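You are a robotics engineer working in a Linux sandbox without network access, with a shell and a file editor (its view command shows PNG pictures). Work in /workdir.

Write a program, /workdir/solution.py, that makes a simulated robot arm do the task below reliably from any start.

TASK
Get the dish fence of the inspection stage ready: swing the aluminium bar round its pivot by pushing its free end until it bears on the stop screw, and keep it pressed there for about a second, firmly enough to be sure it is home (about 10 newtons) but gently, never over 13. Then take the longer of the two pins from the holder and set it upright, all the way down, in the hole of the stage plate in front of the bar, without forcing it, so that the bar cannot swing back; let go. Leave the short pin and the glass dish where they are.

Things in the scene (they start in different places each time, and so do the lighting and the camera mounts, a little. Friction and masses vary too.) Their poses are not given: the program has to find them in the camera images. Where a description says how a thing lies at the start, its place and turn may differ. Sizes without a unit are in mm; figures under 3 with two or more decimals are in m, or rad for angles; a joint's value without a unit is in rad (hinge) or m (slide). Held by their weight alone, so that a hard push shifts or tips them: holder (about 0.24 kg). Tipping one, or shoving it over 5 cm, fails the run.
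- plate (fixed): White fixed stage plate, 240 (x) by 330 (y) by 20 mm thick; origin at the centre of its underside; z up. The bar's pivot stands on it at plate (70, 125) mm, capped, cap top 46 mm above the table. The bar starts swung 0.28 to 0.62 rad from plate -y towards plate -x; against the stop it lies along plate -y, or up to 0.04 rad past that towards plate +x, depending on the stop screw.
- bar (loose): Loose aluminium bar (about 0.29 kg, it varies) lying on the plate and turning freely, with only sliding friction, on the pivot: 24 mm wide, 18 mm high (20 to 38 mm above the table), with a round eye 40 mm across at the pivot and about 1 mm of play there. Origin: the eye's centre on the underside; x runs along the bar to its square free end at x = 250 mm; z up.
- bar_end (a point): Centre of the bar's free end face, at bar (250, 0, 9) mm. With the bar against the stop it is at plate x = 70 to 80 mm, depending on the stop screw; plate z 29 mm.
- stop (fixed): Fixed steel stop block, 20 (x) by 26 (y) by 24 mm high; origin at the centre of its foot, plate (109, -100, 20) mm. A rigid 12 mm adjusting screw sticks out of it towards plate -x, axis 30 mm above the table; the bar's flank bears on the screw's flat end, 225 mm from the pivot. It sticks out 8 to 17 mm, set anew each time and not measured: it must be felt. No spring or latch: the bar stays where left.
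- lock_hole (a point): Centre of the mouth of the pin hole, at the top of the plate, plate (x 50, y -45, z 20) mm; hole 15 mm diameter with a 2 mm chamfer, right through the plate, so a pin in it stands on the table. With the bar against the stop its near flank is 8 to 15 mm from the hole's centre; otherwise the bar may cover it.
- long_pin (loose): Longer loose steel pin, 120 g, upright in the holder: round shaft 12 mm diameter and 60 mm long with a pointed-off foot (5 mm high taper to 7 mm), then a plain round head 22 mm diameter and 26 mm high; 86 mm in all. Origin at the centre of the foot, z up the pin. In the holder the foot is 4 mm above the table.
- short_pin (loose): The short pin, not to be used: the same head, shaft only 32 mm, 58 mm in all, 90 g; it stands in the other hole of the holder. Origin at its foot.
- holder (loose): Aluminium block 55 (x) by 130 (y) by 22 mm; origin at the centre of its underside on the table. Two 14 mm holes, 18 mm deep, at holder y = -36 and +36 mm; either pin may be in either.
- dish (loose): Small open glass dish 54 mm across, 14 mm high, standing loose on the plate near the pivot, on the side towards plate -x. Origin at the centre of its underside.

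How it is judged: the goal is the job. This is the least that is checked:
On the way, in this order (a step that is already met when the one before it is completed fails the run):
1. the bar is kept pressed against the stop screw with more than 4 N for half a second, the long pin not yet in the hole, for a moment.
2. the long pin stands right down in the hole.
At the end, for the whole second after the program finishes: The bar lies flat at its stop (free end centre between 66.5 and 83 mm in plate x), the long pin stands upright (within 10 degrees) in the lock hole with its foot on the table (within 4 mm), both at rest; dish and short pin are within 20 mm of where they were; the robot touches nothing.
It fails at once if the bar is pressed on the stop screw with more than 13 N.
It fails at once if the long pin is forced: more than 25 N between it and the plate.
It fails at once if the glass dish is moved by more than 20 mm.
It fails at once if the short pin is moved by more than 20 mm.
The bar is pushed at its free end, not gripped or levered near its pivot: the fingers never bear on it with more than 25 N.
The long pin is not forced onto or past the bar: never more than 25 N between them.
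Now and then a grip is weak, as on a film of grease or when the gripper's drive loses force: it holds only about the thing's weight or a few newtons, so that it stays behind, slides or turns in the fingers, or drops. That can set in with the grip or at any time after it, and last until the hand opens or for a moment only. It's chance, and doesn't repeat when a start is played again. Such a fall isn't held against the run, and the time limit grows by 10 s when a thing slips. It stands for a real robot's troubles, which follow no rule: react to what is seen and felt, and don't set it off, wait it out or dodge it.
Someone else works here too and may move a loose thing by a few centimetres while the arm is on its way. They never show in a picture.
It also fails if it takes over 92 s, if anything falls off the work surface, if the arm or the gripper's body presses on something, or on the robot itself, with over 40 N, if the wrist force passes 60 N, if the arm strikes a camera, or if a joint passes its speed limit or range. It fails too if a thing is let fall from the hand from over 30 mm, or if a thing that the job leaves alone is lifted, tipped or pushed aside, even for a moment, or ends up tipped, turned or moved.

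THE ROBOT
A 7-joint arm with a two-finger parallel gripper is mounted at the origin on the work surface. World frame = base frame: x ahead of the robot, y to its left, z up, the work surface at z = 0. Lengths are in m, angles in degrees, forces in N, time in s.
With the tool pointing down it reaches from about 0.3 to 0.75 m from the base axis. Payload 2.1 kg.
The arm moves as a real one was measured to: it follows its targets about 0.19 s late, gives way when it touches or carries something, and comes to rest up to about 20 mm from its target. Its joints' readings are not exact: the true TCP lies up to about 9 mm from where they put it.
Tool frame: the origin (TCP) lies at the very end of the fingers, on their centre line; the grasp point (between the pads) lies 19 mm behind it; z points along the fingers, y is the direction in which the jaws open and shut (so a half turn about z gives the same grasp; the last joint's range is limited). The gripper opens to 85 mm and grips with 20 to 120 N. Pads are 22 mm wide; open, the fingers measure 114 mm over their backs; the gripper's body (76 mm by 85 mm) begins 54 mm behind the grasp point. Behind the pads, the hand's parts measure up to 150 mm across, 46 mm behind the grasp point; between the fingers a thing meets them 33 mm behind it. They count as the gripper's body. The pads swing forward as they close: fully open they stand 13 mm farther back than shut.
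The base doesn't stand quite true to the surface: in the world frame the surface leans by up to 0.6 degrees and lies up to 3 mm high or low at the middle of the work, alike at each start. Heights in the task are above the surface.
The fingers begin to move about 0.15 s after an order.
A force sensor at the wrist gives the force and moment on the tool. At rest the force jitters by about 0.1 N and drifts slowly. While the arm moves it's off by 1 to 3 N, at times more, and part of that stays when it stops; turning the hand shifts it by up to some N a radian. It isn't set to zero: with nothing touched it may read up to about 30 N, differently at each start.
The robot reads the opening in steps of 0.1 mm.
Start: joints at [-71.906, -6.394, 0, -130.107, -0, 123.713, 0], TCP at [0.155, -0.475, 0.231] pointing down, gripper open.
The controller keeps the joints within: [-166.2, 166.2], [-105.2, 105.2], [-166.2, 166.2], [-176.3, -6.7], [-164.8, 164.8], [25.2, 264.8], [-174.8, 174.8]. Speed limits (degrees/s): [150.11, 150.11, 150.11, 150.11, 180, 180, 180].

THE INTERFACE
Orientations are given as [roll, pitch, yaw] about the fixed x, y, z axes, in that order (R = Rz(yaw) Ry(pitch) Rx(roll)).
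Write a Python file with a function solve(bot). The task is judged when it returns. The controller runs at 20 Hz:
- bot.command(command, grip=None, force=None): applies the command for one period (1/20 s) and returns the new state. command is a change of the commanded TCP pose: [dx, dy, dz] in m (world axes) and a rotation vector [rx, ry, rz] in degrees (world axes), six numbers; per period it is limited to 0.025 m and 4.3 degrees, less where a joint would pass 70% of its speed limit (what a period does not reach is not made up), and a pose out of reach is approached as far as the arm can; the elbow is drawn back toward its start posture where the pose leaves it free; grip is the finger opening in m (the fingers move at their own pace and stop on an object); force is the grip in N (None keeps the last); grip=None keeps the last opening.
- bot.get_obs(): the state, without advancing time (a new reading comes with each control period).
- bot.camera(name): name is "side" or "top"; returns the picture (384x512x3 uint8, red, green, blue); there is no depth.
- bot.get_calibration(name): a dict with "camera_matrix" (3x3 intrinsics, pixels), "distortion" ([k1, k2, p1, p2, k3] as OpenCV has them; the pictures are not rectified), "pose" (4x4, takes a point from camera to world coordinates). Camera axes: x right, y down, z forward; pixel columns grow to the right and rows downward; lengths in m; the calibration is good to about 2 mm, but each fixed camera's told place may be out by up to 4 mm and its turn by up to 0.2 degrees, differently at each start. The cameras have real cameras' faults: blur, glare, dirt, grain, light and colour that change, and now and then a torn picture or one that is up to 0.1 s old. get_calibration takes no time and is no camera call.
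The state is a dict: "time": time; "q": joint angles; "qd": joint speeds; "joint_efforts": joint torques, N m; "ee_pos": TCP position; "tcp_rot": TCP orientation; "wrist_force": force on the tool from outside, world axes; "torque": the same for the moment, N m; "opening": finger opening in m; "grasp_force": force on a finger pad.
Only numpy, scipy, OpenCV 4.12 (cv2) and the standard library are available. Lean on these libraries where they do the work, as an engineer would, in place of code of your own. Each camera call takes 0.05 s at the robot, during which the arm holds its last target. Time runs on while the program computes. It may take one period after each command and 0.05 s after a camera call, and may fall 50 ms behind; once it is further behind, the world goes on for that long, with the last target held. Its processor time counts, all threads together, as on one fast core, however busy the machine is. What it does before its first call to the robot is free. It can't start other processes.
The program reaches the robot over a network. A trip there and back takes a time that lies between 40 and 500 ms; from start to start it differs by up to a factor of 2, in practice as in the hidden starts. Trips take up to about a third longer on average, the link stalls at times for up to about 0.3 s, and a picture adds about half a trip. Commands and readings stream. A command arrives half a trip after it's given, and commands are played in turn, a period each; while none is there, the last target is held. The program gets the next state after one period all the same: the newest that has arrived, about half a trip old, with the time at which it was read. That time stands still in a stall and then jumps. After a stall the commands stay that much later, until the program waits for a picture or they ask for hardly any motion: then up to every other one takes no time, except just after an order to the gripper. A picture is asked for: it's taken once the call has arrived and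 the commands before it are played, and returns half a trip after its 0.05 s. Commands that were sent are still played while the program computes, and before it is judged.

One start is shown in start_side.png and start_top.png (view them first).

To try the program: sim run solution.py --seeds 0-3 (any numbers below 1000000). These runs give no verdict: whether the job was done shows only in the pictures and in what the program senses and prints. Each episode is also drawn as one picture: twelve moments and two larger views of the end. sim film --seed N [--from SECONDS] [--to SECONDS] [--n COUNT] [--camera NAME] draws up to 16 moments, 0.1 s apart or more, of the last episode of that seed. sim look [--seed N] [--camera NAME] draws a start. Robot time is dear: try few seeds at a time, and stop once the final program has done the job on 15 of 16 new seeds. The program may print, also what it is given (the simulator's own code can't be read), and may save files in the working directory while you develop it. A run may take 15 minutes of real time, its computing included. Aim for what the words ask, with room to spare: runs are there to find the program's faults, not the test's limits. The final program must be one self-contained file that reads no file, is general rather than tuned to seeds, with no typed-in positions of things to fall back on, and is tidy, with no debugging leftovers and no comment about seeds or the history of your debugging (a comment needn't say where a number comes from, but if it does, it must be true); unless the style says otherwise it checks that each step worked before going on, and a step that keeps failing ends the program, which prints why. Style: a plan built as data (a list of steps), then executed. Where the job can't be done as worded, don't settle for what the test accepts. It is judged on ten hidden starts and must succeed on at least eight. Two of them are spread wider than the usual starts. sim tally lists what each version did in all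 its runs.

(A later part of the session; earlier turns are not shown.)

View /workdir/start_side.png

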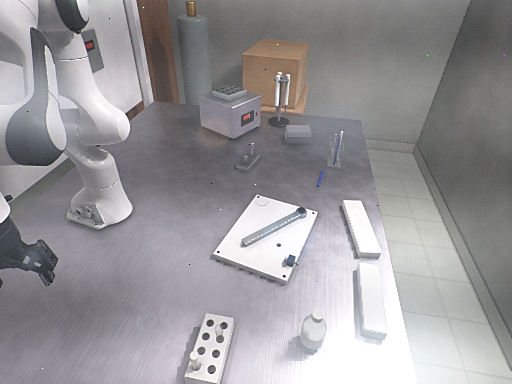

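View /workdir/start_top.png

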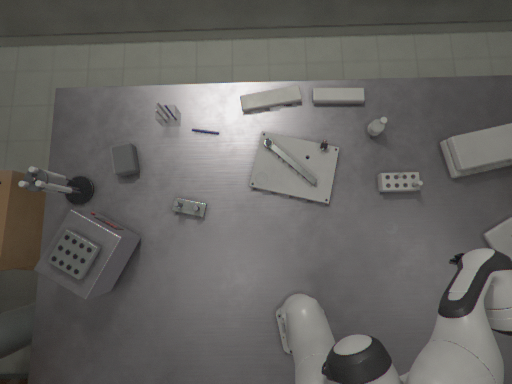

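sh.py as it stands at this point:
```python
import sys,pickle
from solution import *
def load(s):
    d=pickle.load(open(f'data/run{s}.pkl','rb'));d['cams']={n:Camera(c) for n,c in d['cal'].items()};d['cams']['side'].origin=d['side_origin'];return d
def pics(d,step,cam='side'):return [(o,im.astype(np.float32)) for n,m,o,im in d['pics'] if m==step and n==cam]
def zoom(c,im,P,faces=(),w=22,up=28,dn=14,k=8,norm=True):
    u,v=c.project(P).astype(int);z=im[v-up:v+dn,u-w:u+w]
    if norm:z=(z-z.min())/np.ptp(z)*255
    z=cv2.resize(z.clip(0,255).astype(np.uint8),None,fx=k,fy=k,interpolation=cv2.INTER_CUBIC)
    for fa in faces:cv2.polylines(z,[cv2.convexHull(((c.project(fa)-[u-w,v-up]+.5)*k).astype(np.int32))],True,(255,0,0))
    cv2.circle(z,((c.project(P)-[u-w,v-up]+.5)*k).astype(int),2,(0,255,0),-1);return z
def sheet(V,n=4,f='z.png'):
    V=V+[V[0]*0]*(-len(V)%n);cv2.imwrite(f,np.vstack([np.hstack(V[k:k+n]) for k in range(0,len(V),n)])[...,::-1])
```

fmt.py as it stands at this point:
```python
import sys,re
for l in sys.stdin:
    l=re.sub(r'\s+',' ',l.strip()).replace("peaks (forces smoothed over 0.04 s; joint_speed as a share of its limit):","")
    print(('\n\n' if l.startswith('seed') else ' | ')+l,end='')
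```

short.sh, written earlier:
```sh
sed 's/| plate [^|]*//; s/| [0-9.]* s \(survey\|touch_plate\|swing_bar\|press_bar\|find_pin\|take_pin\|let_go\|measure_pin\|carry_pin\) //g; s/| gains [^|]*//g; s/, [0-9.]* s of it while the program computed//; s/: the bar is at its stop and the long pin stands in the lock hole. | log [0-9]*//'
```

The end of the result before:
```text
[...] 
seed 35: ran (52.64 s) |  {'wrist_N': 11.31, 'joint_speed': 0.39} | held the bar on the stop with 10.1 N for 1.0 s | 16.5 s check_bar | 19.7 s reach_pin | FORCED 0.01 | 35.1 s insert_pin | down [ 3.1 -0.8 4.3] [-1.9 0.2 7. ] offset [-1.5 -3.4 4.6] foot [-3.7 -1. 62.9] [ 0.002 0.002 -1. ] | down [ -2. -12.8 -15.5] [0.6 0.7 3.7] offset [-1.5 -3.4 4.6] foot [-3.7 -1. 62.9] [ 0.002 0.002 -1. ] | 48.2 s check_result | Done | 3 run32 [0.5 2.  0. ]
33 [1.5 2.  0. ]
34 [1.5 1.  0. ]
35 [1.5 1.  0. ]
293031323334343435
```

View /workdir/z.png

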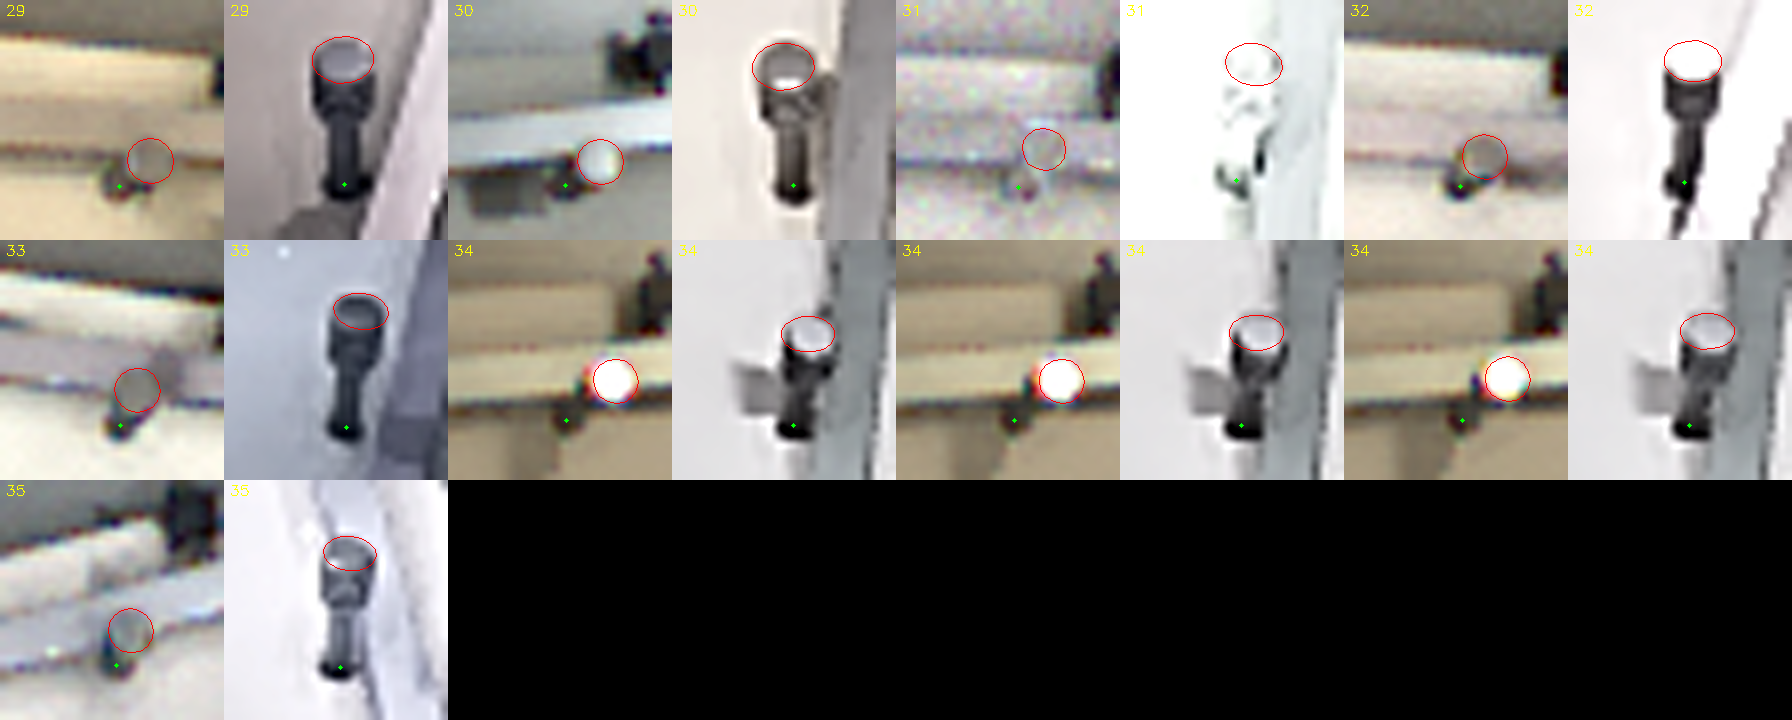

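```bash
cd /workdir && cat > t18.py <<'P'
from sh import *
def med(P):return np.median([p[1] for p in P],0).astype(np.float32)
V=[]
for s in sys.argv[1:]:
    d=load(s);j=d['job'];c=d['cams']['side'];L=d['L'];M=d['marks']
    t=lambda n:[b for a,b in M if a==n][0]
    for st in('reach_pin','measure_pin'):
        P=pics(d,st)[-3:];o=P[-1][0];tcp=np.array(o['ee_pos'])-j['offset']
        V.append(zoom(c,med(P),tcp,[],w=24,up=24,dn=30))
    Z=rot_z(-j['plate'][2])
    for r in np.vstack([L[(L[:,0]>t('take_pin'))&(L[:,0]<t('carry_pin'))][::4],L[(L[:,0]>t('insert_pin')+4)&(L[:,0]<t('check_result'))][::5]]): print(r[0].round(2),(1e3*Z@(r[4:7]-j['offset']-place(j['plate'],HOLE))).round(1),(Z@r[7:10]).round(1),(Z@r[10:13]).round(2),r[13:15].round(1),r[-5].round(4),r[-4].round())
    B={n:med(pics(d,'check_bar',n)[:3]) for n in('top','side')}
    for k in range(0,len(pics(d,'check_result')),3):
        A={n:med(pics(d,'check_result',n)[k:k+3]) for n in B};print(find_standing_pin({n:d['cams'][n] for n in B},A,B,place(j['plate'],HOLE)))
sheet(V,2)
P
python3 t18.py 34; cat x6.py
```

View /workdir/z.png

```text
28.11 [-114.8  357.5   46.8] [-9.2  5.2  8. ] [ 0.01  0.28 -0.09] [1.799e+02 1.000e-01] 0.05 0.0
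28.31 [-114.   358.    46.7] [-9.2  5.1  7.9] [ 0.02  0.28 -0.07] [1.799e+02 1.000e-01] 0.05 0.0
28.51 [-113.8  358.    46.6] [-9.3  5.2  7.9] [ 0.   0.3 -0.1] [179.8   0.2] 0.0435 0.0
28.71 [-113.8  358.    46.6] [-9.2  5.3  8. ] [-0.01  0.29 -0.09] [179.8   0.2] 0.0355 0.0
28.91 [-113.7  357.9   46.6] [-9.2  5.2  8. ] [-0.02  0.3  -0.08] [179.8   0.2] 0.0275 0.0
29.11 [-113.4  358.1   46.7] [-10.1   5.    9.8] [-0.09  0.46 -0.08] [179.8   0.2] 0.0203 47.0
29.31 [-113.2  358.2   46.8] [-9.5  5.3  8.9] [-0.01  0.38 -0.08] [179.7   0.2] 0.02 59.0
29.51 [-113.2  358.3   46.8] [-9.8  5.1  8.9] [-0.03  0.42 -0.08] [179.7   0.3] 0.02 59.0
29.71 [-113.2  358.3   46.8] [-9.7  5.3  9.1] [-0.02  0.42 -0.07] [179.7   0.3] 0.02 59.0
29.91 [-113.2  358.2   46.9] [-9.5  5.3  8.2] [ 0.01  0.38 -0.1 ] [179.7   0.3] 0.02 59.0
30.11 [-112.9  358.    47. ] [-9.7  5.3  6.5] [-0.02  0.39 -0.07] [179.7   0.3] 0.02 59.0
30.31 [-111.4  358.6   49.9] [-9.6  5.4  6.3] [-0.04  0.43 -0.08] [179.4   0.2] 0.02 59.0
30.51 [-110.2  359.    56.7] [-9.7  4.8  6.5] [-0.03  0.37 -0.08] [1.791e+02 1.000e-01] 0.02 59.0
30.71 [-110.6  358.7   65. ] [-9.5  5.1  6.7] [-0.01  0.31 -0.08] [179.1   0. ] 0.02 59.0
30.91 [-112.   358.2   71.2] [-9.2  5.4  6.7] [-0.02  0.29 -0.09] [179.2   0. ] 0.02 59.0
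31.11 [-113.5  357.7   73.8] [-9.3  5.3  6.2] [-0.    0.29 -0.08] [1.795e+02 1.000e-01] 0.02 59.0
39.0 [ 3.7  0.2 74.9] [-9.2  5.   6.7] [-0.01  0.23 -0.08] [-177.9    0.2] 0.02 59.0
39.25 [ 4.3  0.1 72.3] [-9.2  5.5  6.7] [-0.    0.23 -0.09] [-178.     0.2] 0.02 59.0
39.5 [ 4.2  0.2 69.4] [-9.2  5.2  7.2] [-0.01  0.23 -0.1 ] [-178.     0.2] 0.02 59.0
39.75 [ 2.6  0.4 66.2] [-9.5  4.9  6.7] [-0.02  0.23 -0.08] [-178.     0.2] 0.02 59.0
40.0 [ 1.8  0.5 64.4] [-9.8  5.3  9.4] [ 0.01  0.43 -0.07] [-178.1    0.2] 0.02 59.0
40.25 [ 2.2  0.5 64.3] [-10.    5.3  11.1] [ 0.02  0.55 -0.1 ] [-178.2    0.2] 0.02 59.0
40.5 [ 2.5  0.5 64.2] [-10.4   5.3  12.8] [ 0.01  0.74 -0.08] [-178.3    0.2] 0.02 59.0
40.75 [ 2.8  0.4 64.2] [-10.6   5.3  14.7] [ 0.01  0.83 -0.08] [-178.4    0.2] 0.02 59.0
41.0 [ 2.8  0.2 64.2] [-10.5   5.6  14.8] [ 0.21  0.78 -0.07] [-178.4    0.2] 0.02 60.0
41.25 [ 2.8 -0.2 64.2] [-10.1   6.5  14.5] [ 0.44  0.61 -0.09] [-178.4    0.2] 0.02 59.0
41.5 [ 2.9 -1.4 64.2] [-9.2  6.3 13.3] [ 0.41  0.33 -0.11] [-178.5    0.2] 0.02 59.0
41.75 [ 2.6 -3.8 64.2] [-9.3  6.4 13.5] [ 0.39  0.28 -0.11] [-178.5    0.2] 0.02 59.0
42.0 [ 2.4 -5.7 64.2] [-9.2  6.5 13.6] [ 0.41  0.27 -0.08] [-178.5    0.2] 0.02 59.0
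42.25 [ 2.2 -7.6 64.2] [-9.3  6.2 13.5] [ 0.43  0.27 -0.09] [-178.5    0.2] 0.02 59.0
42.5 [ 2.  -9.5 64.2] [-9.5  6.6 14. ] [ 0.45  0.26 -0.1 ] [-1.785e+02  1.000e-01] 0.02 59.0
42.75 [  1.8 -11.3  64.2] [-9.4  6.6 14.1] [ 0.45  0.27 -0.08] [-1.785e+02  1.000e-01] 0.02 59.0
43.0 [  1.8 -11.1  64.2] [-10.3   5.6  15. ] [ 0.16  0.62 -0.1 ] [-1.785e+02  1.000e-01] 0.02 60.0
43.25 [  1.8 -10.7  64.2] [-10.6   5.3  15.4] [-0.02  0.74 -0.08] [-178.4    0.2] 0.02 60.0
43.5 [  1.9 -10.2  64.2] [-10.7   4.4  15.3] [-0.24  0.76 -0.07] [-178.4    0.3] 0.02 60.0
43.75 [ 2.  -9.6 64.2] [-10.2   4.1  15.2] [-0.44  0.67 -0.07] [-178.4    0.4] 0.02 60.0
44.0 [ 2.1 -8.3 64.2] [-9.9  3.8 14.3] [-0.45  0.37 -0.06] [-178.4    0.4] 0.02 59.0
44.25 [ 2.3 -6.6 64.2] [-9.1  3.6 14.2] [-0.43  0.36 -0.09] [-178.4    0.4] 0.02 59.0
44.5 [ 2.5 -4.9 64.2] [-9.5  3.9 14. ] [-0.41  0.37 -0.07] [-178.4    0.3] 0.02 59.0
44.75 [ 2.5 -2.9 64.2] [-9.5  3.9 14.3] [-0.43  0.31 -0.07] [-178.4    0.3] 0.02 59.0
45.0 [ 2.2 -0.8 64.2] [-9.2  3.8 13.8] [-0.39  0.22 -0.08] [-178.3    0.3] 0.02 59.0
45.25 [ 1.7  1.3 64.1] [-9.1  4.1 13.6] [-0.37  0.21 -0.06] [-178.2    0.2] 0.02 59.0
45.5 [ 1.3  3.3 64. ] [-9.2  4.2 13.9] [-0.36  0.24 -0.07] [-178.1    0.2] 0.02 59.0
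45.75 [ 0.6  5.6 63.7] [-8.6  4.9  7.8] [-0.06  0.1  -0.07] [-1.779e+02  1.000e-01] 0.02 59.0
46.0 [-1.5 10.8 62.1] [-7.2  4.2  7.8] [-0.33 -0.51 -0.07] [-177.6    0. ] 0.02 59.0
46.25 [-1.6 10.9 61.9] [-6.5  4.1  9.1] [-0.3  -0.72 -0.08] [-177.6    0. ] 0.02 59.0
46.5 [-1.7 10.9 61.6] [-5.4  4.1  9.8] [-0.31 -1.08 -0.07] [-177.6    0. ] 0.02 59.0
46.75 [-1.2 10.9 60.1] [-5.   3.8  9.7] [-0.4  -1.12 -0.08] [-177.7    0. ] 0.02 59.0
47.0 [-0.4 10.8 55.7] [-4.8  3.6  7.6] [-0.51 -1.33 -0.05] [-177.7    0. ] 0.02 59.0
47.25 [-0.  10.8 50. ] [-5.2  3.5  7.5] [-0.54 -1.15 -0.08] [-177.5   -0. ] 0.02 59.0
47.5 [ 0.3 10.8 46.7] [-5.8  3.6  7.5] [-0.55 -0.99 -0.06] [-1.773e+02 -1.000e-01] 0.02 59.0
47.75 [ 0.8 10.6 44.2] [-8.   3.8 10.5] [-0.46 -0.2  -0.07] [-1.772e+02 -1.000e-01] 0.02 59.0
48.0 [ 0.8 10.5 44.1] [-7.8  4.1 11.7] [-0.4  -0.23 -0.09] [-1.772e+02 -1.000e-01] 0.02 59.0
48.25 [ 0.9 10.4 44.1] [-8.3  4.3 13.2] [-0.35 -0.04 -0.05] [-1.772e+02 -1.000e-01] 0.02 59.0
48.5 [ 1.  10.2 44.2] [-8.7  4.4 11.4] [-0.28  0.05 -0.09] [-1.772e+02 -1.000e-01] 0.02 59.0
48.75 [ 1.1 10.1 44.2] [-8.9  4.8 10. ] [-0.19  0.12 -0.08] [-1.772e+02 -1.000e-01] 0.02 59.0
49.0 [ 1.1 10.  44.3] [-9.   4.6  9.3] [-0.14  0.14 -0.06] [-1.772e+02 -1.000e-01] 0.02 59.0
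49.25 [ 1.1  9.9 44.3] [-9.1  4.8  9. ] [-0.12  0.15 -0.08] [-1.772e+02 -1.000e-01] 0.02 59.0
49.5 [ 1.2 10.  44.1] [-8.9  4.8  8.6] [-0.08  0.06 -0.08] [-1.772e+02 -1.000e-01] 0.0213 14.0
49.75 [ 0.9 10.  43.6] [-9.3  5.4  8.1] [-0.01  0.23 -0.08] [-1.771e+02 -1.000e-01] 0.0224 0.0
50.0 [ 0.1 10.  42.2] [-9.3  5.1  8. ] [-0.    0.21 -0.08] [-1.77e+02 -1.00e-01] 0.0234 0.0
50.25 [ 0.1 10.  42.1] [-9.3  5.   8.2] [ 0.    0.19 -0.09] [-1.77e+02 -1.00e-01] 0.0247 0.0
50.5 [ 0.1 10.  42.1] [-9.4  5.1  8. ] [-0.01  0.25 -0.08] [-1.77e+02 -1.00e-01] 0.0276 0.0
50.75 [ 0.1 10.  42.1] [-9.5  5.2  7.9] [-0.    0.24 -0.07] [-1.77e+02 -1.00e-01] 0.05 0.0
51.0 [ 0.1 10.  42.1] [-9.3  5.2  7.9] [ 0.01  0.22 -0.09] [-1.77e+02 -1.00e-01] 0.05 0.0
51.25 [ 0.1 10.  42.1] [-9.4  5.1  7.8] [-0.01  0.23 -0.09] [-1.77e+02 -1.00e-01] 0.05 0.0
51.5 [ 1.  10.  43.9] [-9.1  5.3  7.8] [-0.01  0.22 -0.07] [-1.771e+02 -1.000e-01] 0.05 0.0
51.75 [ 1.4  9.8 60.1] [-9.2  5.4  7.6] [ 0.    0.24 -0.08] [-177.4    0. ] 0.05 0.0
(array([ 0.01 , -0.015,  0.   ]), np.float32(0.8828711))
(array([ 0.01 , -0.014,  0.   ]), np.float32(0.8996225))
(array([ 0.011, -0.013,  0.   ]), np.float32(0.88040054))

_lg=Job.let_go;_n=[0]
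def let_go(job):
    if not _n[0]:
        _n[0]=1;arm=job.arm;a=(job.plate[0]*1e4)%6.28;job.axis=unit(job.axis+arm.rot.inv().apply([np.cos(a),np.sin(a),0])*.11)
        job.hold_pin_at((*HOLE[:2],.002),speed=.01);arm.wait(1)
    _lg(job)
PLAN[-2]=PLAN[-2]._replace(action=let_go,back_to=let_go)
```

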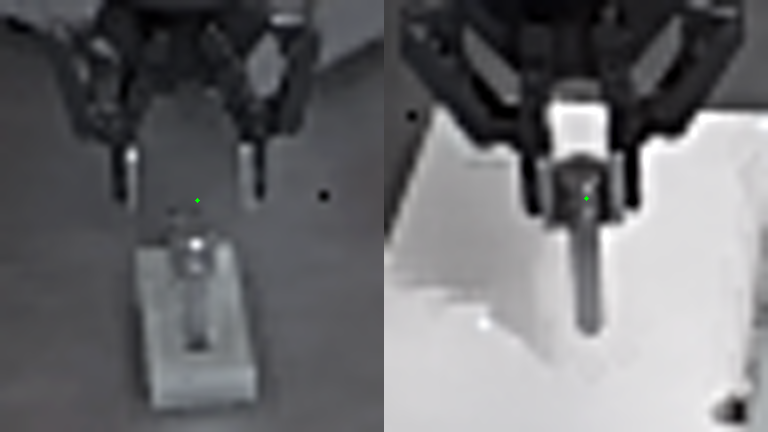

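```bash
cd /workdir && cat > t19.py <<'P'
from sh import *
d=load(sys.argv[1]);j=d['job'];L=d['L'];M=d['marks']
t=[b for a,b in M if a=='right_pin'][0]
for r in L[(L[:,0]>t+3)&(L[:,0]<t+10)][::3]: print(r[0].round(2),(1e3*(r[4:7]-j['offset']-place(j['plate'],HOLE))).round(1),r[7:10].round(1),r[13:16].round(1),r[-5].round(4),r[-4].round())
print(j['offset'],j['plate'])
P
python3 t19.py 34
```

```text
58.23 [-2.2  0.4 78.9] [-9.6  4.5  8.1] [180.   -0.   33.8] 0.0699 0.0
58.38 [-1.4  0.5 73.6] [-9.7  4.2  7.9] [180.   -0.   33.8] 0.0699 0.0
58.53 [-0.8  0.5 68.9] [-9.7  4.6  8.2] [179.9  -0.   33.8] 0.0699 0.0
58.68 [-0.4  0.7 64.6] [-9.8  4.5  7.8] [179.9  -0.   33.8] 0.0699 0.0
58.83 [-0.   0.8 60.4] [-9.6  4.4  8.1] [179.9  -0.   33.7] 0.0699 0.0
58.98 [ 0.2  0.9 56.2] [-9.9  4.6  7.9] [180.   -0.   33.7] 0.0699 0.0
59.13 [ 0.2  1.  52.5] [-9.8  5.   8. ] [180.   -0.   33.7] 0.0699 0.0
59.28 [ 0.2  1.  49.4] [-10.1   4.3   8.1] [-180.     0.    33.7] 0.0699 0.0
59.43 [ 0.2  0.9 47.2] [-10.3   4.5   7.9] [-1.80e+02  1.00e-01  3.37e+01] 0.0699 0.0
59.58 [ 0.2  0.8 45.8] [-9.9  4.1  8. ] [1.80e+02 1.00e-01 3.37e+01] 0.0699 0.0
59.73 [ 0.3  0.7 44.5] [-10.    4.2   8.1] [1.80e+02 1.00e-01 3.37e+01] 0.0699 0.0
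59.88 [ 0.4  0.6 43.3] [-9.9  4.4  8. ] [1.799e+02 1.000e-01 3.370e+01] 0.0699 0.0
60.03 [ 0.4  0.5 42.2] [-9.7  4.4  8. ] [1.799e+02 1.000e-01 3.370e+01] 0.0699 0.0
60.18 [ 0.4  0.4 41.5] [-9.7  4.2  8. ] [1.799e+02 1.000e-01 3.370e+01] 0.0699 0.0
60.33 [ 0.4  0.3 41.3] [-9.7  4.3  7.8] [1.799e+02 1.000e-01 3.370e+01] 0.0565 0.0
60.48 [ 0.4  0.2 41.3] [-9.9  4.3  8.1] [179.8   0.2  33.7] 0.0495 0.0
60.63 [ 0.4  0.1 41.3] [-9.7  4.3  8. ] [179.8   0.2  33.7] 0.0426 0.0
60.78 [ 0.5 -0.  41.3] [-9.8  4.4  7.9] [179.8   0.2  33.7] 0.0356 0.0
60.93 [ 0.5 -0.1 41.3] [-9.5  4.4  7.9] [179.8   0.2  33.7] 0.03 0.0
61.08 [ 0.6 -0.3 41.3] [-9.6  4.1  8.2] [179.7   0.2  33.7] 0.0283 0.0
61.23 [ 0.7 -0.5 41.3] [-9.6  4.2  8.4] [179.7   0.2  33.7] 0.0263 0.0
61.38 [ 0.9 -0.1 41.4] [-10.6   5.4  11.2] [179.7   0.2  33.8] 0.0245 11.0
61.53 [ 1.3  1.2 41.6] [-10.3   5.   11.1] [1.796e+02 1.000e-01 3.390e+01] 0.0233 23.0
61.68 [ 1.4  1.2 41.6] [-10.6   5.1  11.1] [179.6   0.2  33.9] 0.0233 23.0
61.83 [ 1.4  1.1 41.6] [-10.6   5.2  11.2] [179.6   0.2  33.9] 0.0233 23.0
61.98 [ 1.3  1.1 41.6] [-10.3   5.1  10.8] [179.6   0.2  33.9] 0.0235 20.0
62.13 [ 1.3  0.8 41.6] [-10.3   5.    9.8] [179.6   0.2  33.9] 0.0241 13.0
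62.28 [ 1.3  0.5 41.6] [-10.2   4.8   8.8] [179.5   0.2  33.9] 0.0247 7.0
62.43 [ 1.3  0.2 41.6] [-10.    4.7   8.2] [179.5   0.2  33.9] 0.0254 4.0
62.58 [ 1.3 -0.2 41.5] [-10.    4.6   8. ] [179.5   0.2  33.8] 0.026 1.0
62.73 [ 1.2 -0.6 41.4] [-9.9  4.5  7.6] [179.5   0.3  33.8] 0.0266 0.0
62.88 [ 1.1 -1.  41.3] [-10.    4.4   7.7] [179.5   0.3  33.8] 0.0273 0.0
63.03 [ 1.1 -1.  41.3] [-9.9  4.3  7.7] [179.5   0.3  33.8] 0.0283 0.0
63.18 [ 1.1 -0.9 41.3] [-9.9  4.3  7.8] [179.5   0.3  33.8] 0.03 0.0
63.33 [ 1.2 -0.9 41.3] [-9.9  4.3  7.8] [179.5   0.3  33.8] 0.0327 0.0
63.48 [ 1.1 -1.  41.3] [-9.9  4.2  7.8] [179.5   0.3  33.8] 0.0499 0.0
63.63 [ 1.1 -1.  41.3] [-10.    4.3   7.7] [179.5   0.3  33.8] 0.05 0.0
63.78 [ 1.1 -1.  41.3] [-10.    4.4   7.9] [179.4   0.3  33.8] 0.05 0.0
63.93 [ 1.1 -1.1 41.3] [-10.    4.3   7.8] [179.4   0.3  33.8] 0.05 0.0
64.08 [ 1.1 -1.1 41.3] [-10.    4.3   7.8] [179.4   0.3  33.8] 0.05 0.0
64.23 [ 1.1 -1.1 41.3] [-10.    4.4   7.8] [179.4   0.3  33.8] 0.05 0.0
64.38 [ 2.2 -1.3 43.2] [-9.6  4.5  7.3] [179.3   0.2  33.8] 0.05 0.0
64.53 [ 4.9 -1.7 50.8] [-9.4  4.6  7. ] [178.9  -0.4  33.7] 0.05 0.0
64.68 [ 4.6 -1.8 63.9] [-9.7  4.2  7.7] [178.9  -0.5  33.5] 0.05 0.0
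64.83 [ 3.7 -1.9 78.8] [-9.7  3.7  8.1] [178.9  -0.6  33.3] 0.05 0.0
64.98 [ 3.1 -2.  89.6] [-9.6  4.3  7.8] [178.8  -0.7  33.2] 0.05 0.0
65.13 [ 0.7 -1.9 97. ] [-10.2   4.5   7.4] [179.1  -0.5  33. ] 0.05 0.0
[ 0.00440853 -0.01422014  0.00423439] [0.43843098 0.0471122  0.08670042]
```

```bash
cd /workdir && awk 'length>120{print FNR": "length}' solution.py; grep -n "#" solution.py | sed 's/.*#/#/' | head -60; md5sum solution.py; sim run solution.py --seeds 100-107 | tee final1.txt | grep -v "drawn, picture\|printed:" | python3 fmt.py | bash short.sh; grep drawn final1.txt
```

```text
# The plate and what is fixed on it, in the plate's frame.
# The loose things.
# from the long pin's foot
# a lying pin's axis, and its head's centre above the floor
# The fingers. Their dark outline is a stack of boxes: half width, thickness, from and to height.
# How the work is done.
# x and y range searched in the pictures
# here the arm is out of both cameras' way
# opposite the stop screw, so the wrist feels the force on the screw
# fingertips above the pin's foot; in the holder that is too high for the short pin
# plate frame: the side camera sees bare plate behind the pin
# plate x from the hole's centre, try by try
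# how far either way the hole is felt for, along plate y
# plate frame: room for a lying pin's head
# the last joint's range either way, less a margin
# goals remembered, since the arm follows late; share of its error trimmed per second
# The states of the long pin.
# ----------------------------------------------------------------- geometry
# ------------------------------------------------------- cameras and shapes
# ---------------------------------------------------------- picture fitting
# ----------------------------------------------------------- finding things
# shadows and gloss are cut off
# so little is more likely an error along the line of sight than a slip
# glare and shadows can fake a lean or a lift
# from the pin's middle to its head's centre
# ---------------------------------------------------------------------- arm
# false while the link stalls and the readings stand still
# lag along the way is no error to be trimmed
# turning shifts the sensor's zero
# ---------------------------------------------------------------------- job
# the arm's reading less the place in the pictures
# the latest pictures with the arm out of the way
# such pictures with the pin still in the holder
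# a standing pin's foot, and the faces to know it by
# a lying pin's pose, and the height it lies on
# a held pin, in the tool frame
# the direction that the jaws keep while they hold it
# how far a standing pin's head is off the upright
# The steps for the bar.
# The steps that get the pin into the hand.
# the fingers shut above the short pin
# that part the jaws put right
# depth is seen less well
# less where the arm is stretched
# the pads' low corner beside the head's centre
# The steps that set the pin in the hole.
# its foot is at the far wall
# jaws along the lean, within the wrist's range
# A step with `pin` set is done only while the pin is in that state, and none is begun without the
# `seconds` left that it takes. One that fails sends the plan back to `back_to`, until it has had
# its `tries`; a lost pin sends it back to check_bar, which takes new pictures.
2bd022dfe6f081daa24d8bc312ab4825  solution.py


seed 100: ran (50.79 s) |  {'wrist_N': 11.0, 'joint_speed': 0.39} | held the bar on the stop with 9.8 N for 1.0 s | 16.9 s check_bar | 19.8 s reach_pin | 35.5 s insert_pin | 46.5 s check_result | Done: the bar is at its stop and the long pin stands in the lock hole.

seed 101: ran (53.08 s) |  {'wrist_N': 10.95, 'joint_speed': 0.36} | held the bar on the stop with 9.8 N for 1.0 s | 17.6 s check_bar | 21.0 s reach_pin | 37.1 s insert_pin | 48.3 s check_result | Done: the bar is at its stop and the long pin stands in the lock hole.

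seed 102: ran (51.93 s) |  {'wrist_N': 11.47, 'joint_speed': 0.4} | held the bar on the stop with 9.9 N for 1.0 s | 17.0 s check_bar | 19.9 s reach_pin | 35.8 s insert_pin | 47.3 s check_result | Done: the bar is at its stop and the long pin stands in the lock hole.

seed 103: ran (56.24 s) |  {'wrist_N': 10.85, 'joint_speed': 0.41} | held the bar on the stop with 9.9 N for 1.0 s | 16.9 s check_bar | 19.7 s reach_pin | 36.3 s insert_pin | 48.9 s check_result | Done: the bar is at its stop and the long pin stands in the lock hole.

seed 104: ran (51.08 s) |  {'wrist_N': 11.02, 'joint_speed': 0.4} | held the bar on the stop with 10.0 N for 1.0 s | 17.3 s check_bar | 20.2 s reach_pin | 35.4 s insert_pin | 46.5 s check_result | Done: the bar is at its stop and the long pin stands in the lock hole.

seed 105: ran (52.65 s) |  {'wrist_N': 11.72, 'joint_speed': 0.38} | held the bar on the stop with 10.6 N for 1.0 s | 18.1 s check_bar | 21.3 s reach_pin | 36.8 s insert_pin | 48.0 s check_result | Done: the bar is at its stop and the long pin stands in the lock hole.

seed 106: ran (51.22 s) |  {'wrist_N': 11.01, 'joint_speed': 0.38} | held the bar on the stop with 10.0 N for 1.0 s | 16.9 s check_bar | 20.0 s reach_pin | 35.5 s insert_pin | 46.7 s check_result | Done: the bar is at its stop and the long pin stands in the lock hole.

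seed 107: ran (51.15 s) |  {'wrist_N': 10.99, 'joint_speed': 0.31} | held the bar on the stop with 10.0 N for 1.0 s | 18.1 s check_bar | 21.0 s reach_pin | 35.7 s insert_pin | 46.6 s check_result | Done: the bar is at its stop and the long pin stands in the lock hole. | 8 runseed 100 drawn, picture: /workdir/pics/film_102_100.png
seed 101 drawn, picture: /workdir/pics/film_102_101.png
seed 102 drawn, picture: /workdir/pics/film_102_102.png
seed 103 drawn, picture: /workdir/pics/film_102_103.png
seed 104 drawn, picture: /workdir/pics/film_102_104.png
seed 105 drawn, picture: /workdir/pics/film_102_105.png
seed 106 drawn, picture: /workdir/pics/film_102_106.png
seed 107 drawn, picture: /workdir/pics/film_102_107.png
```

```bash
cd /workdir && sim run solution.py --seeds 108-115 | tee final2.txt | grep -v "drawn, picture\|printed:" | python3 fmt.py | bash short.sh; echo; sim tally | tail -6; python3 - <<'P'
import re,cv2,numpy as np
F=re.findall(r'picture: (\S+)',open('final1.txt').read()+open('final2.txt').read())
for k in (0,1):
    V=[]
    for f in F[8*k:8*k+8]:
        im=cv2.imread(f)[675:];z=np.hstack([im[110:330,170:470],im[150:370,740:1040]]);z=cv2.resize(z,None,fx=1.6,fy=1.6,interpolation=cv2.INTER_CUBIC);cv2.putText(z,f[-7:-4],(5,20),0,.7,(0,255,255),2);V.append(z)
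    cv2.imwrite(f'end{k}.png',np.vstack([np.hstack(V[i:i+2]) for i in range(0,8,2)]))
P
```

View /workdir/end0.png

View /workdir/end1.png

```text


seed 108: ran (53.33 s) |  {'wrist_N': 11.09, 'joint_speed': 0.38} | held the bar on the stop with 9.9 N for 1.0 s | 17.5 s check_bar | 20.1 s reach_pin | 35.4 s insert_pin | 46.2 s check_result | Done: the bar is at its stop and the long pin stands in the lock hole.

seed 109: ran (52.43 s) |  {'wrist_N': 11.82, 'joint_speed': 0.4} | held the bar on the stop with 10.2 N for 1.0 s | 17.4 s check_bar | 20.3 s reach_pin | 35.8 s insert_pin | 47.9 s check_result | Done: the bar is at its stop and the long pin stands in the lock hole.

seed 110: ran (52.72 s) |  {'wrist_N': 11.1, 'joint_speed': 0.35} | held the bar on the stop with 9.9 N for 1.0 s | 18.6 s check_bar | 21.7 s reach_pin | 37.2 s insert_pin | 48.2 s check_result | Done: the bar is at its stop and the long pin stands in the lock hole.

seed 111: ran (54.98 s) |  {'wrist_N': 10.76, 'joint_speed': 0.44} | held the bar on the stop with 10.1 N for 1.0 s | 18.0 s check_bar | 20.6 s reach_pin | 37.0 s insert_pin | 47.9 s check_result | Done: the bar is at its stop and the long pin stands in the lock hole.

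seed 112: ran (52.9 s) |  {'wrist_N': 11.55, 'joint_speed': 0.43} | held the bar on the stop with 10.1 N for 1.0 s | 17.1 s check_bar | 20.0 s reach_pin | 37.3 s insert_pin | 48.2 s check_result | Done: the bar is at its stop and the long pin stands in the lock hole.

seed 113: ran (56.23 s) |  {'wrist_N': 11.06, 'joint_speed': 0.43} | held the bar on the stop with 9.9 N for 1.0 s | 18.5 s check_bar | 21.4 s reach_pin | 37.8 s insert_pin | 48.8 s check_result | Done: the bar is at its stop and the long pin stands in the lock hole.

seed 114: ran (23.12 s) |  {'wrist_N': 11.32, 'joint_speed': 0.33} | held the bar on the stop with 10.0 N for 1.0 s | 16.5 s check_bar | failed: the holder is not to be seen | 19.1 s check_bar | failed: the holder is not to be seen | 20.3 s check_bar | failed: the holder is not to be seen | Giving up at find_pin, try 3, after 21 s: the holder is not to be seen.

seed 115: ran (51.54 s) |  {'wrist_N': 11.27, 'joint_speed': 0.31} | held the bar on the stop with 10.0 N for 1.0 s | 17.8 s check_bar | 20.7 s reach_pin | 35.5 s insert_pin | 46.9 s check_result | Done: the bar is at its stop and the long pin stands in the lock hole. | 8 run
version 21, dev.py: 2 runs, on seeds 24-25; peak wrist force 12 N, highest fall 16 mm, largest shift of a thing to be left alone 5 mm
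version 22, dev.py: 4 runs, on seeds 29-32; peak wrist force 12 N, highest fall 0 mm, largest shift of a thing to be left alone 5 mm
version 23, dev.py: 1 runs, on seeds 32; peak wrist force 11 N, highest fall 0 mm, largest shift of a thing to be left alone 5 mm
version 24, dev.py: 1 runs, on seeds 32; peak wrist force 11 N, highest fall 0 mm, largest shift of a thing to be left alone 4 mm
version 25, dev.py: 3 runs, on seeds 33-35; peak wrist force 12 N, highest fall 0 mm, largest shift of a thing to be left alone 5 mm
version 26, solution.py as it stands: 16 runs, on seeds 100-115; peak wrist force 12 N, highest fall 0 mm, largest shift of a thing to be left alone 6 mm
```

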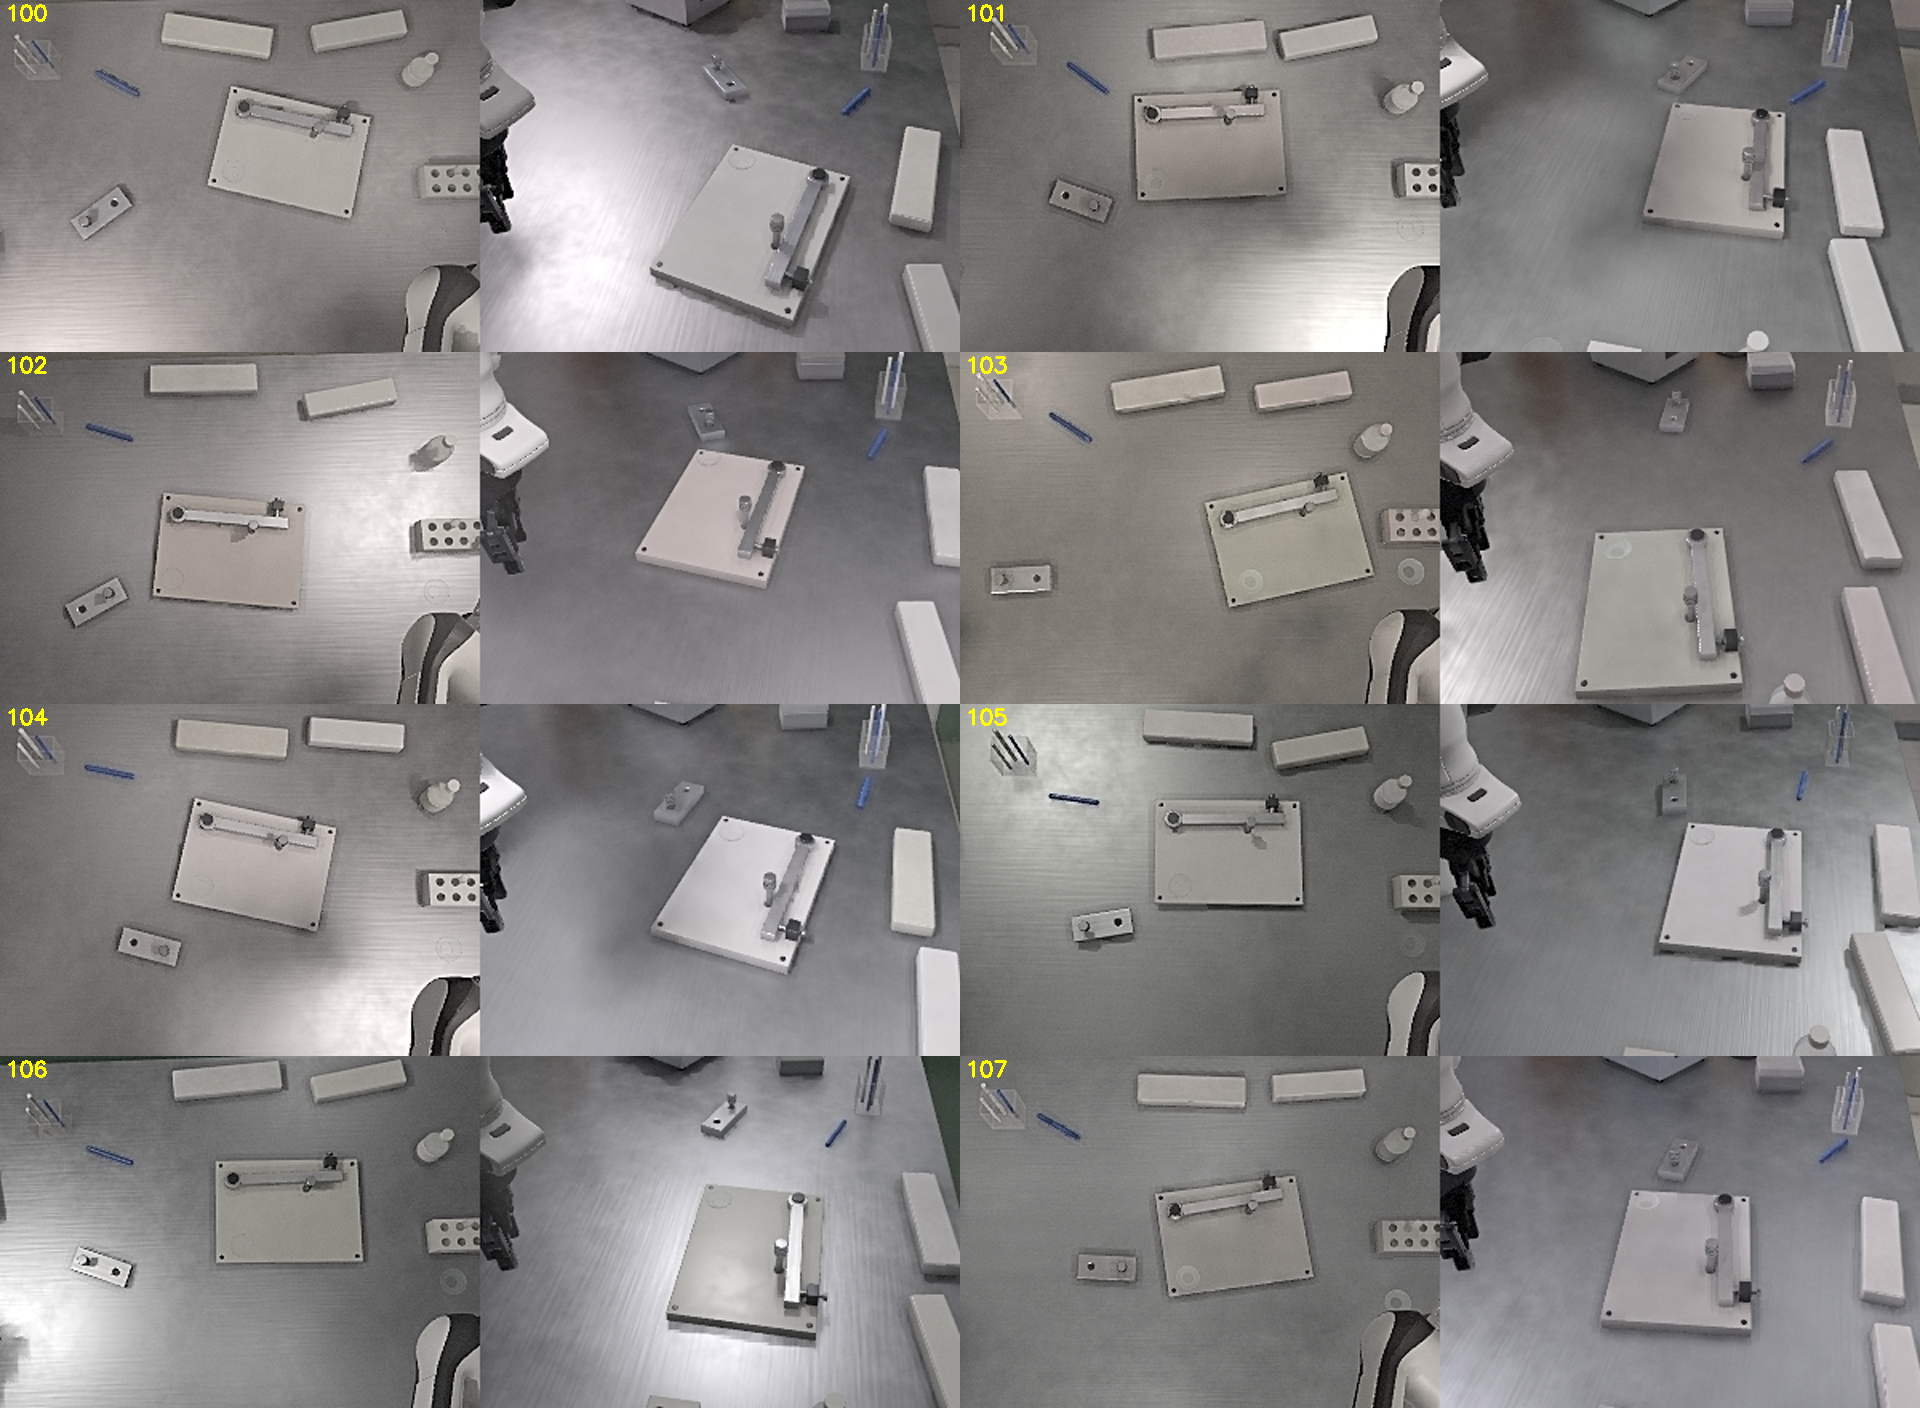

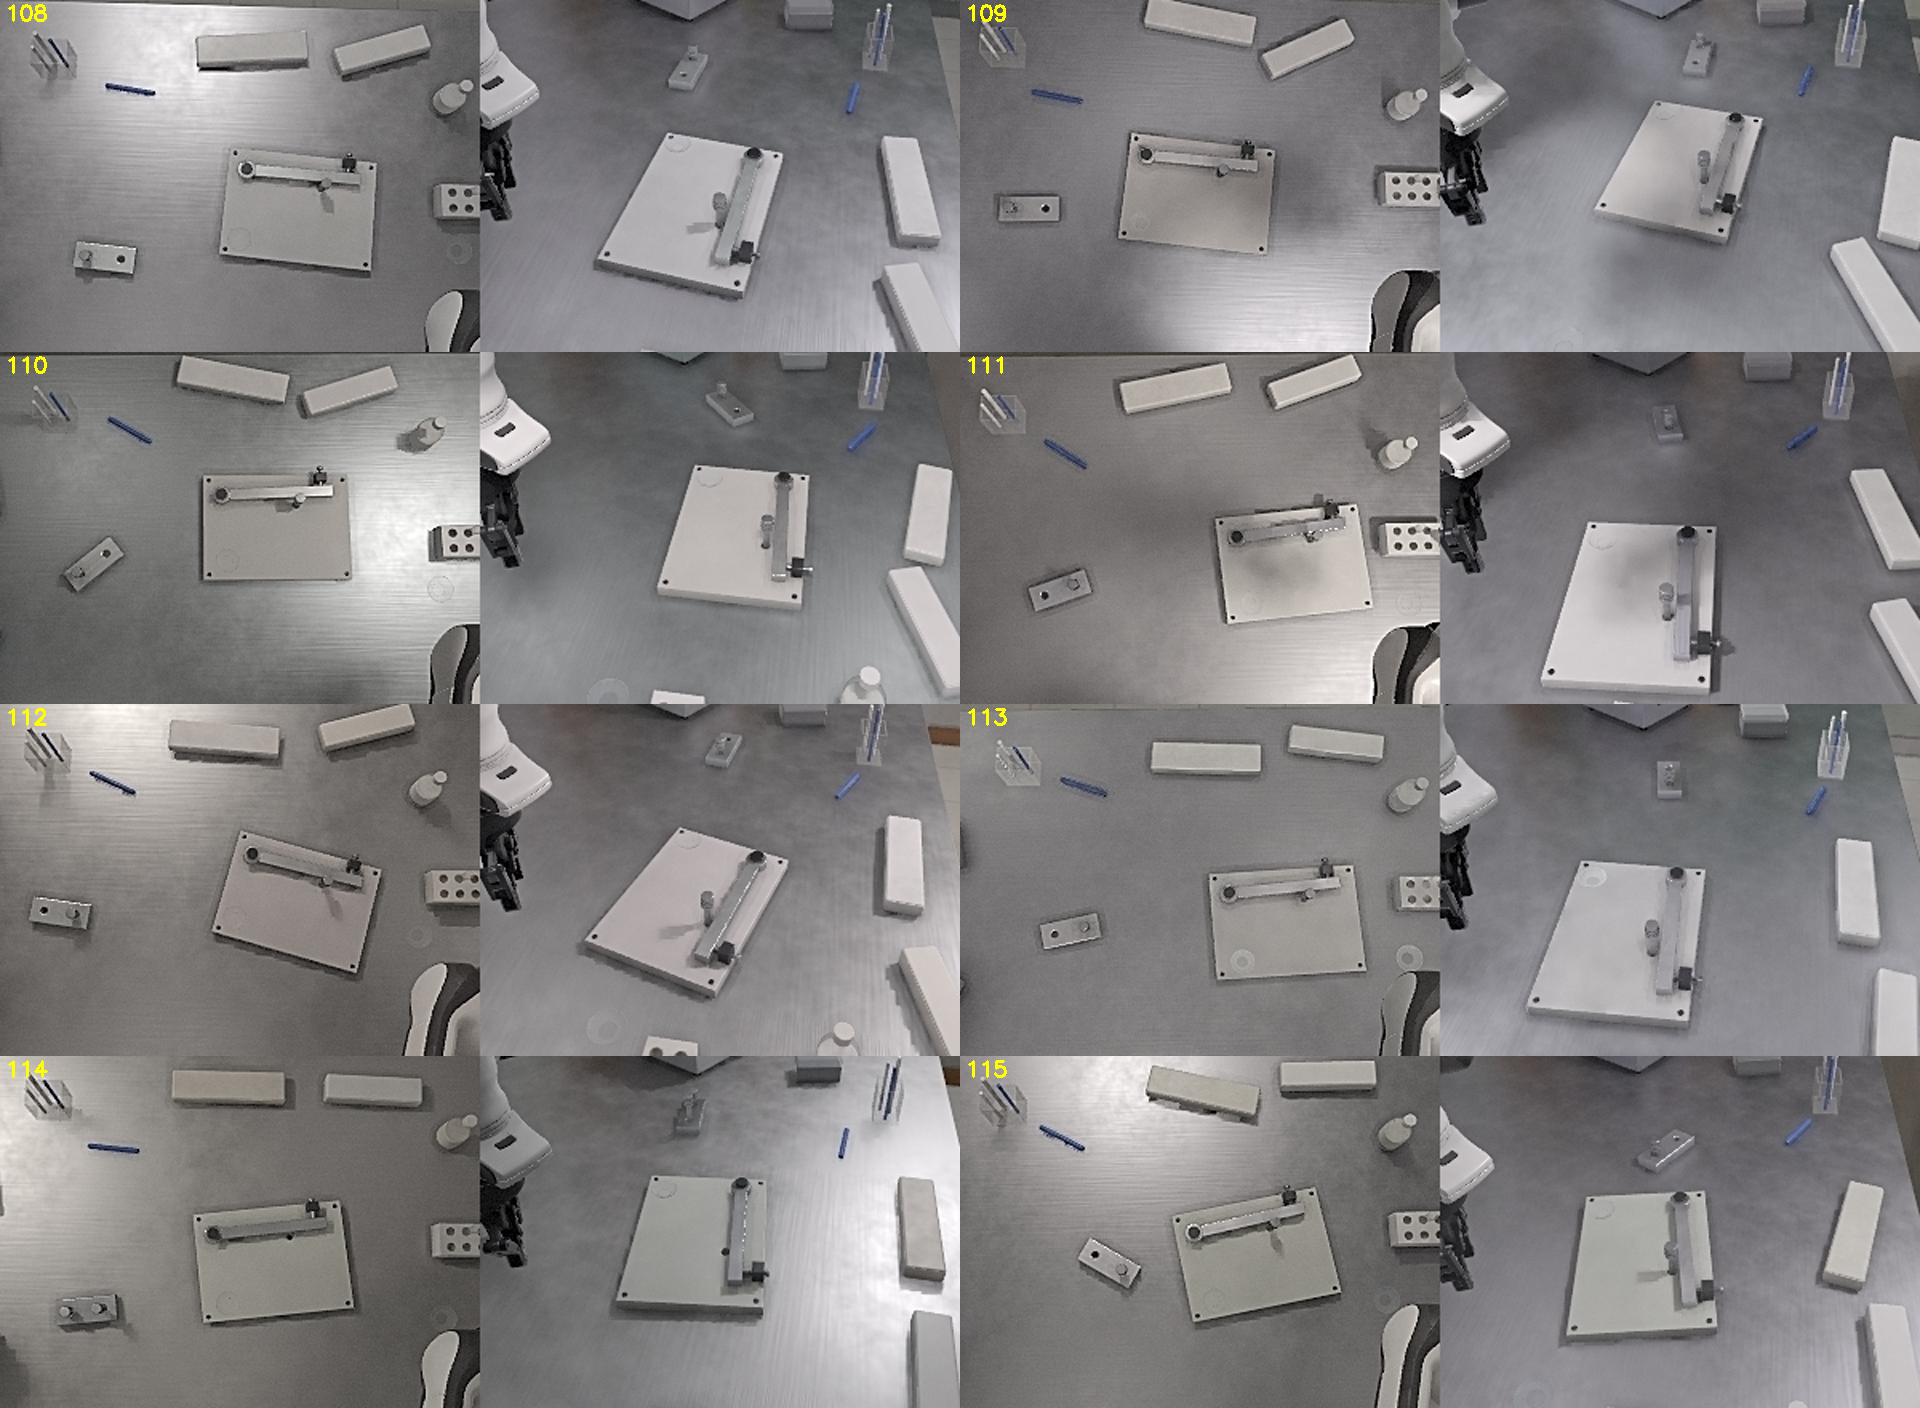

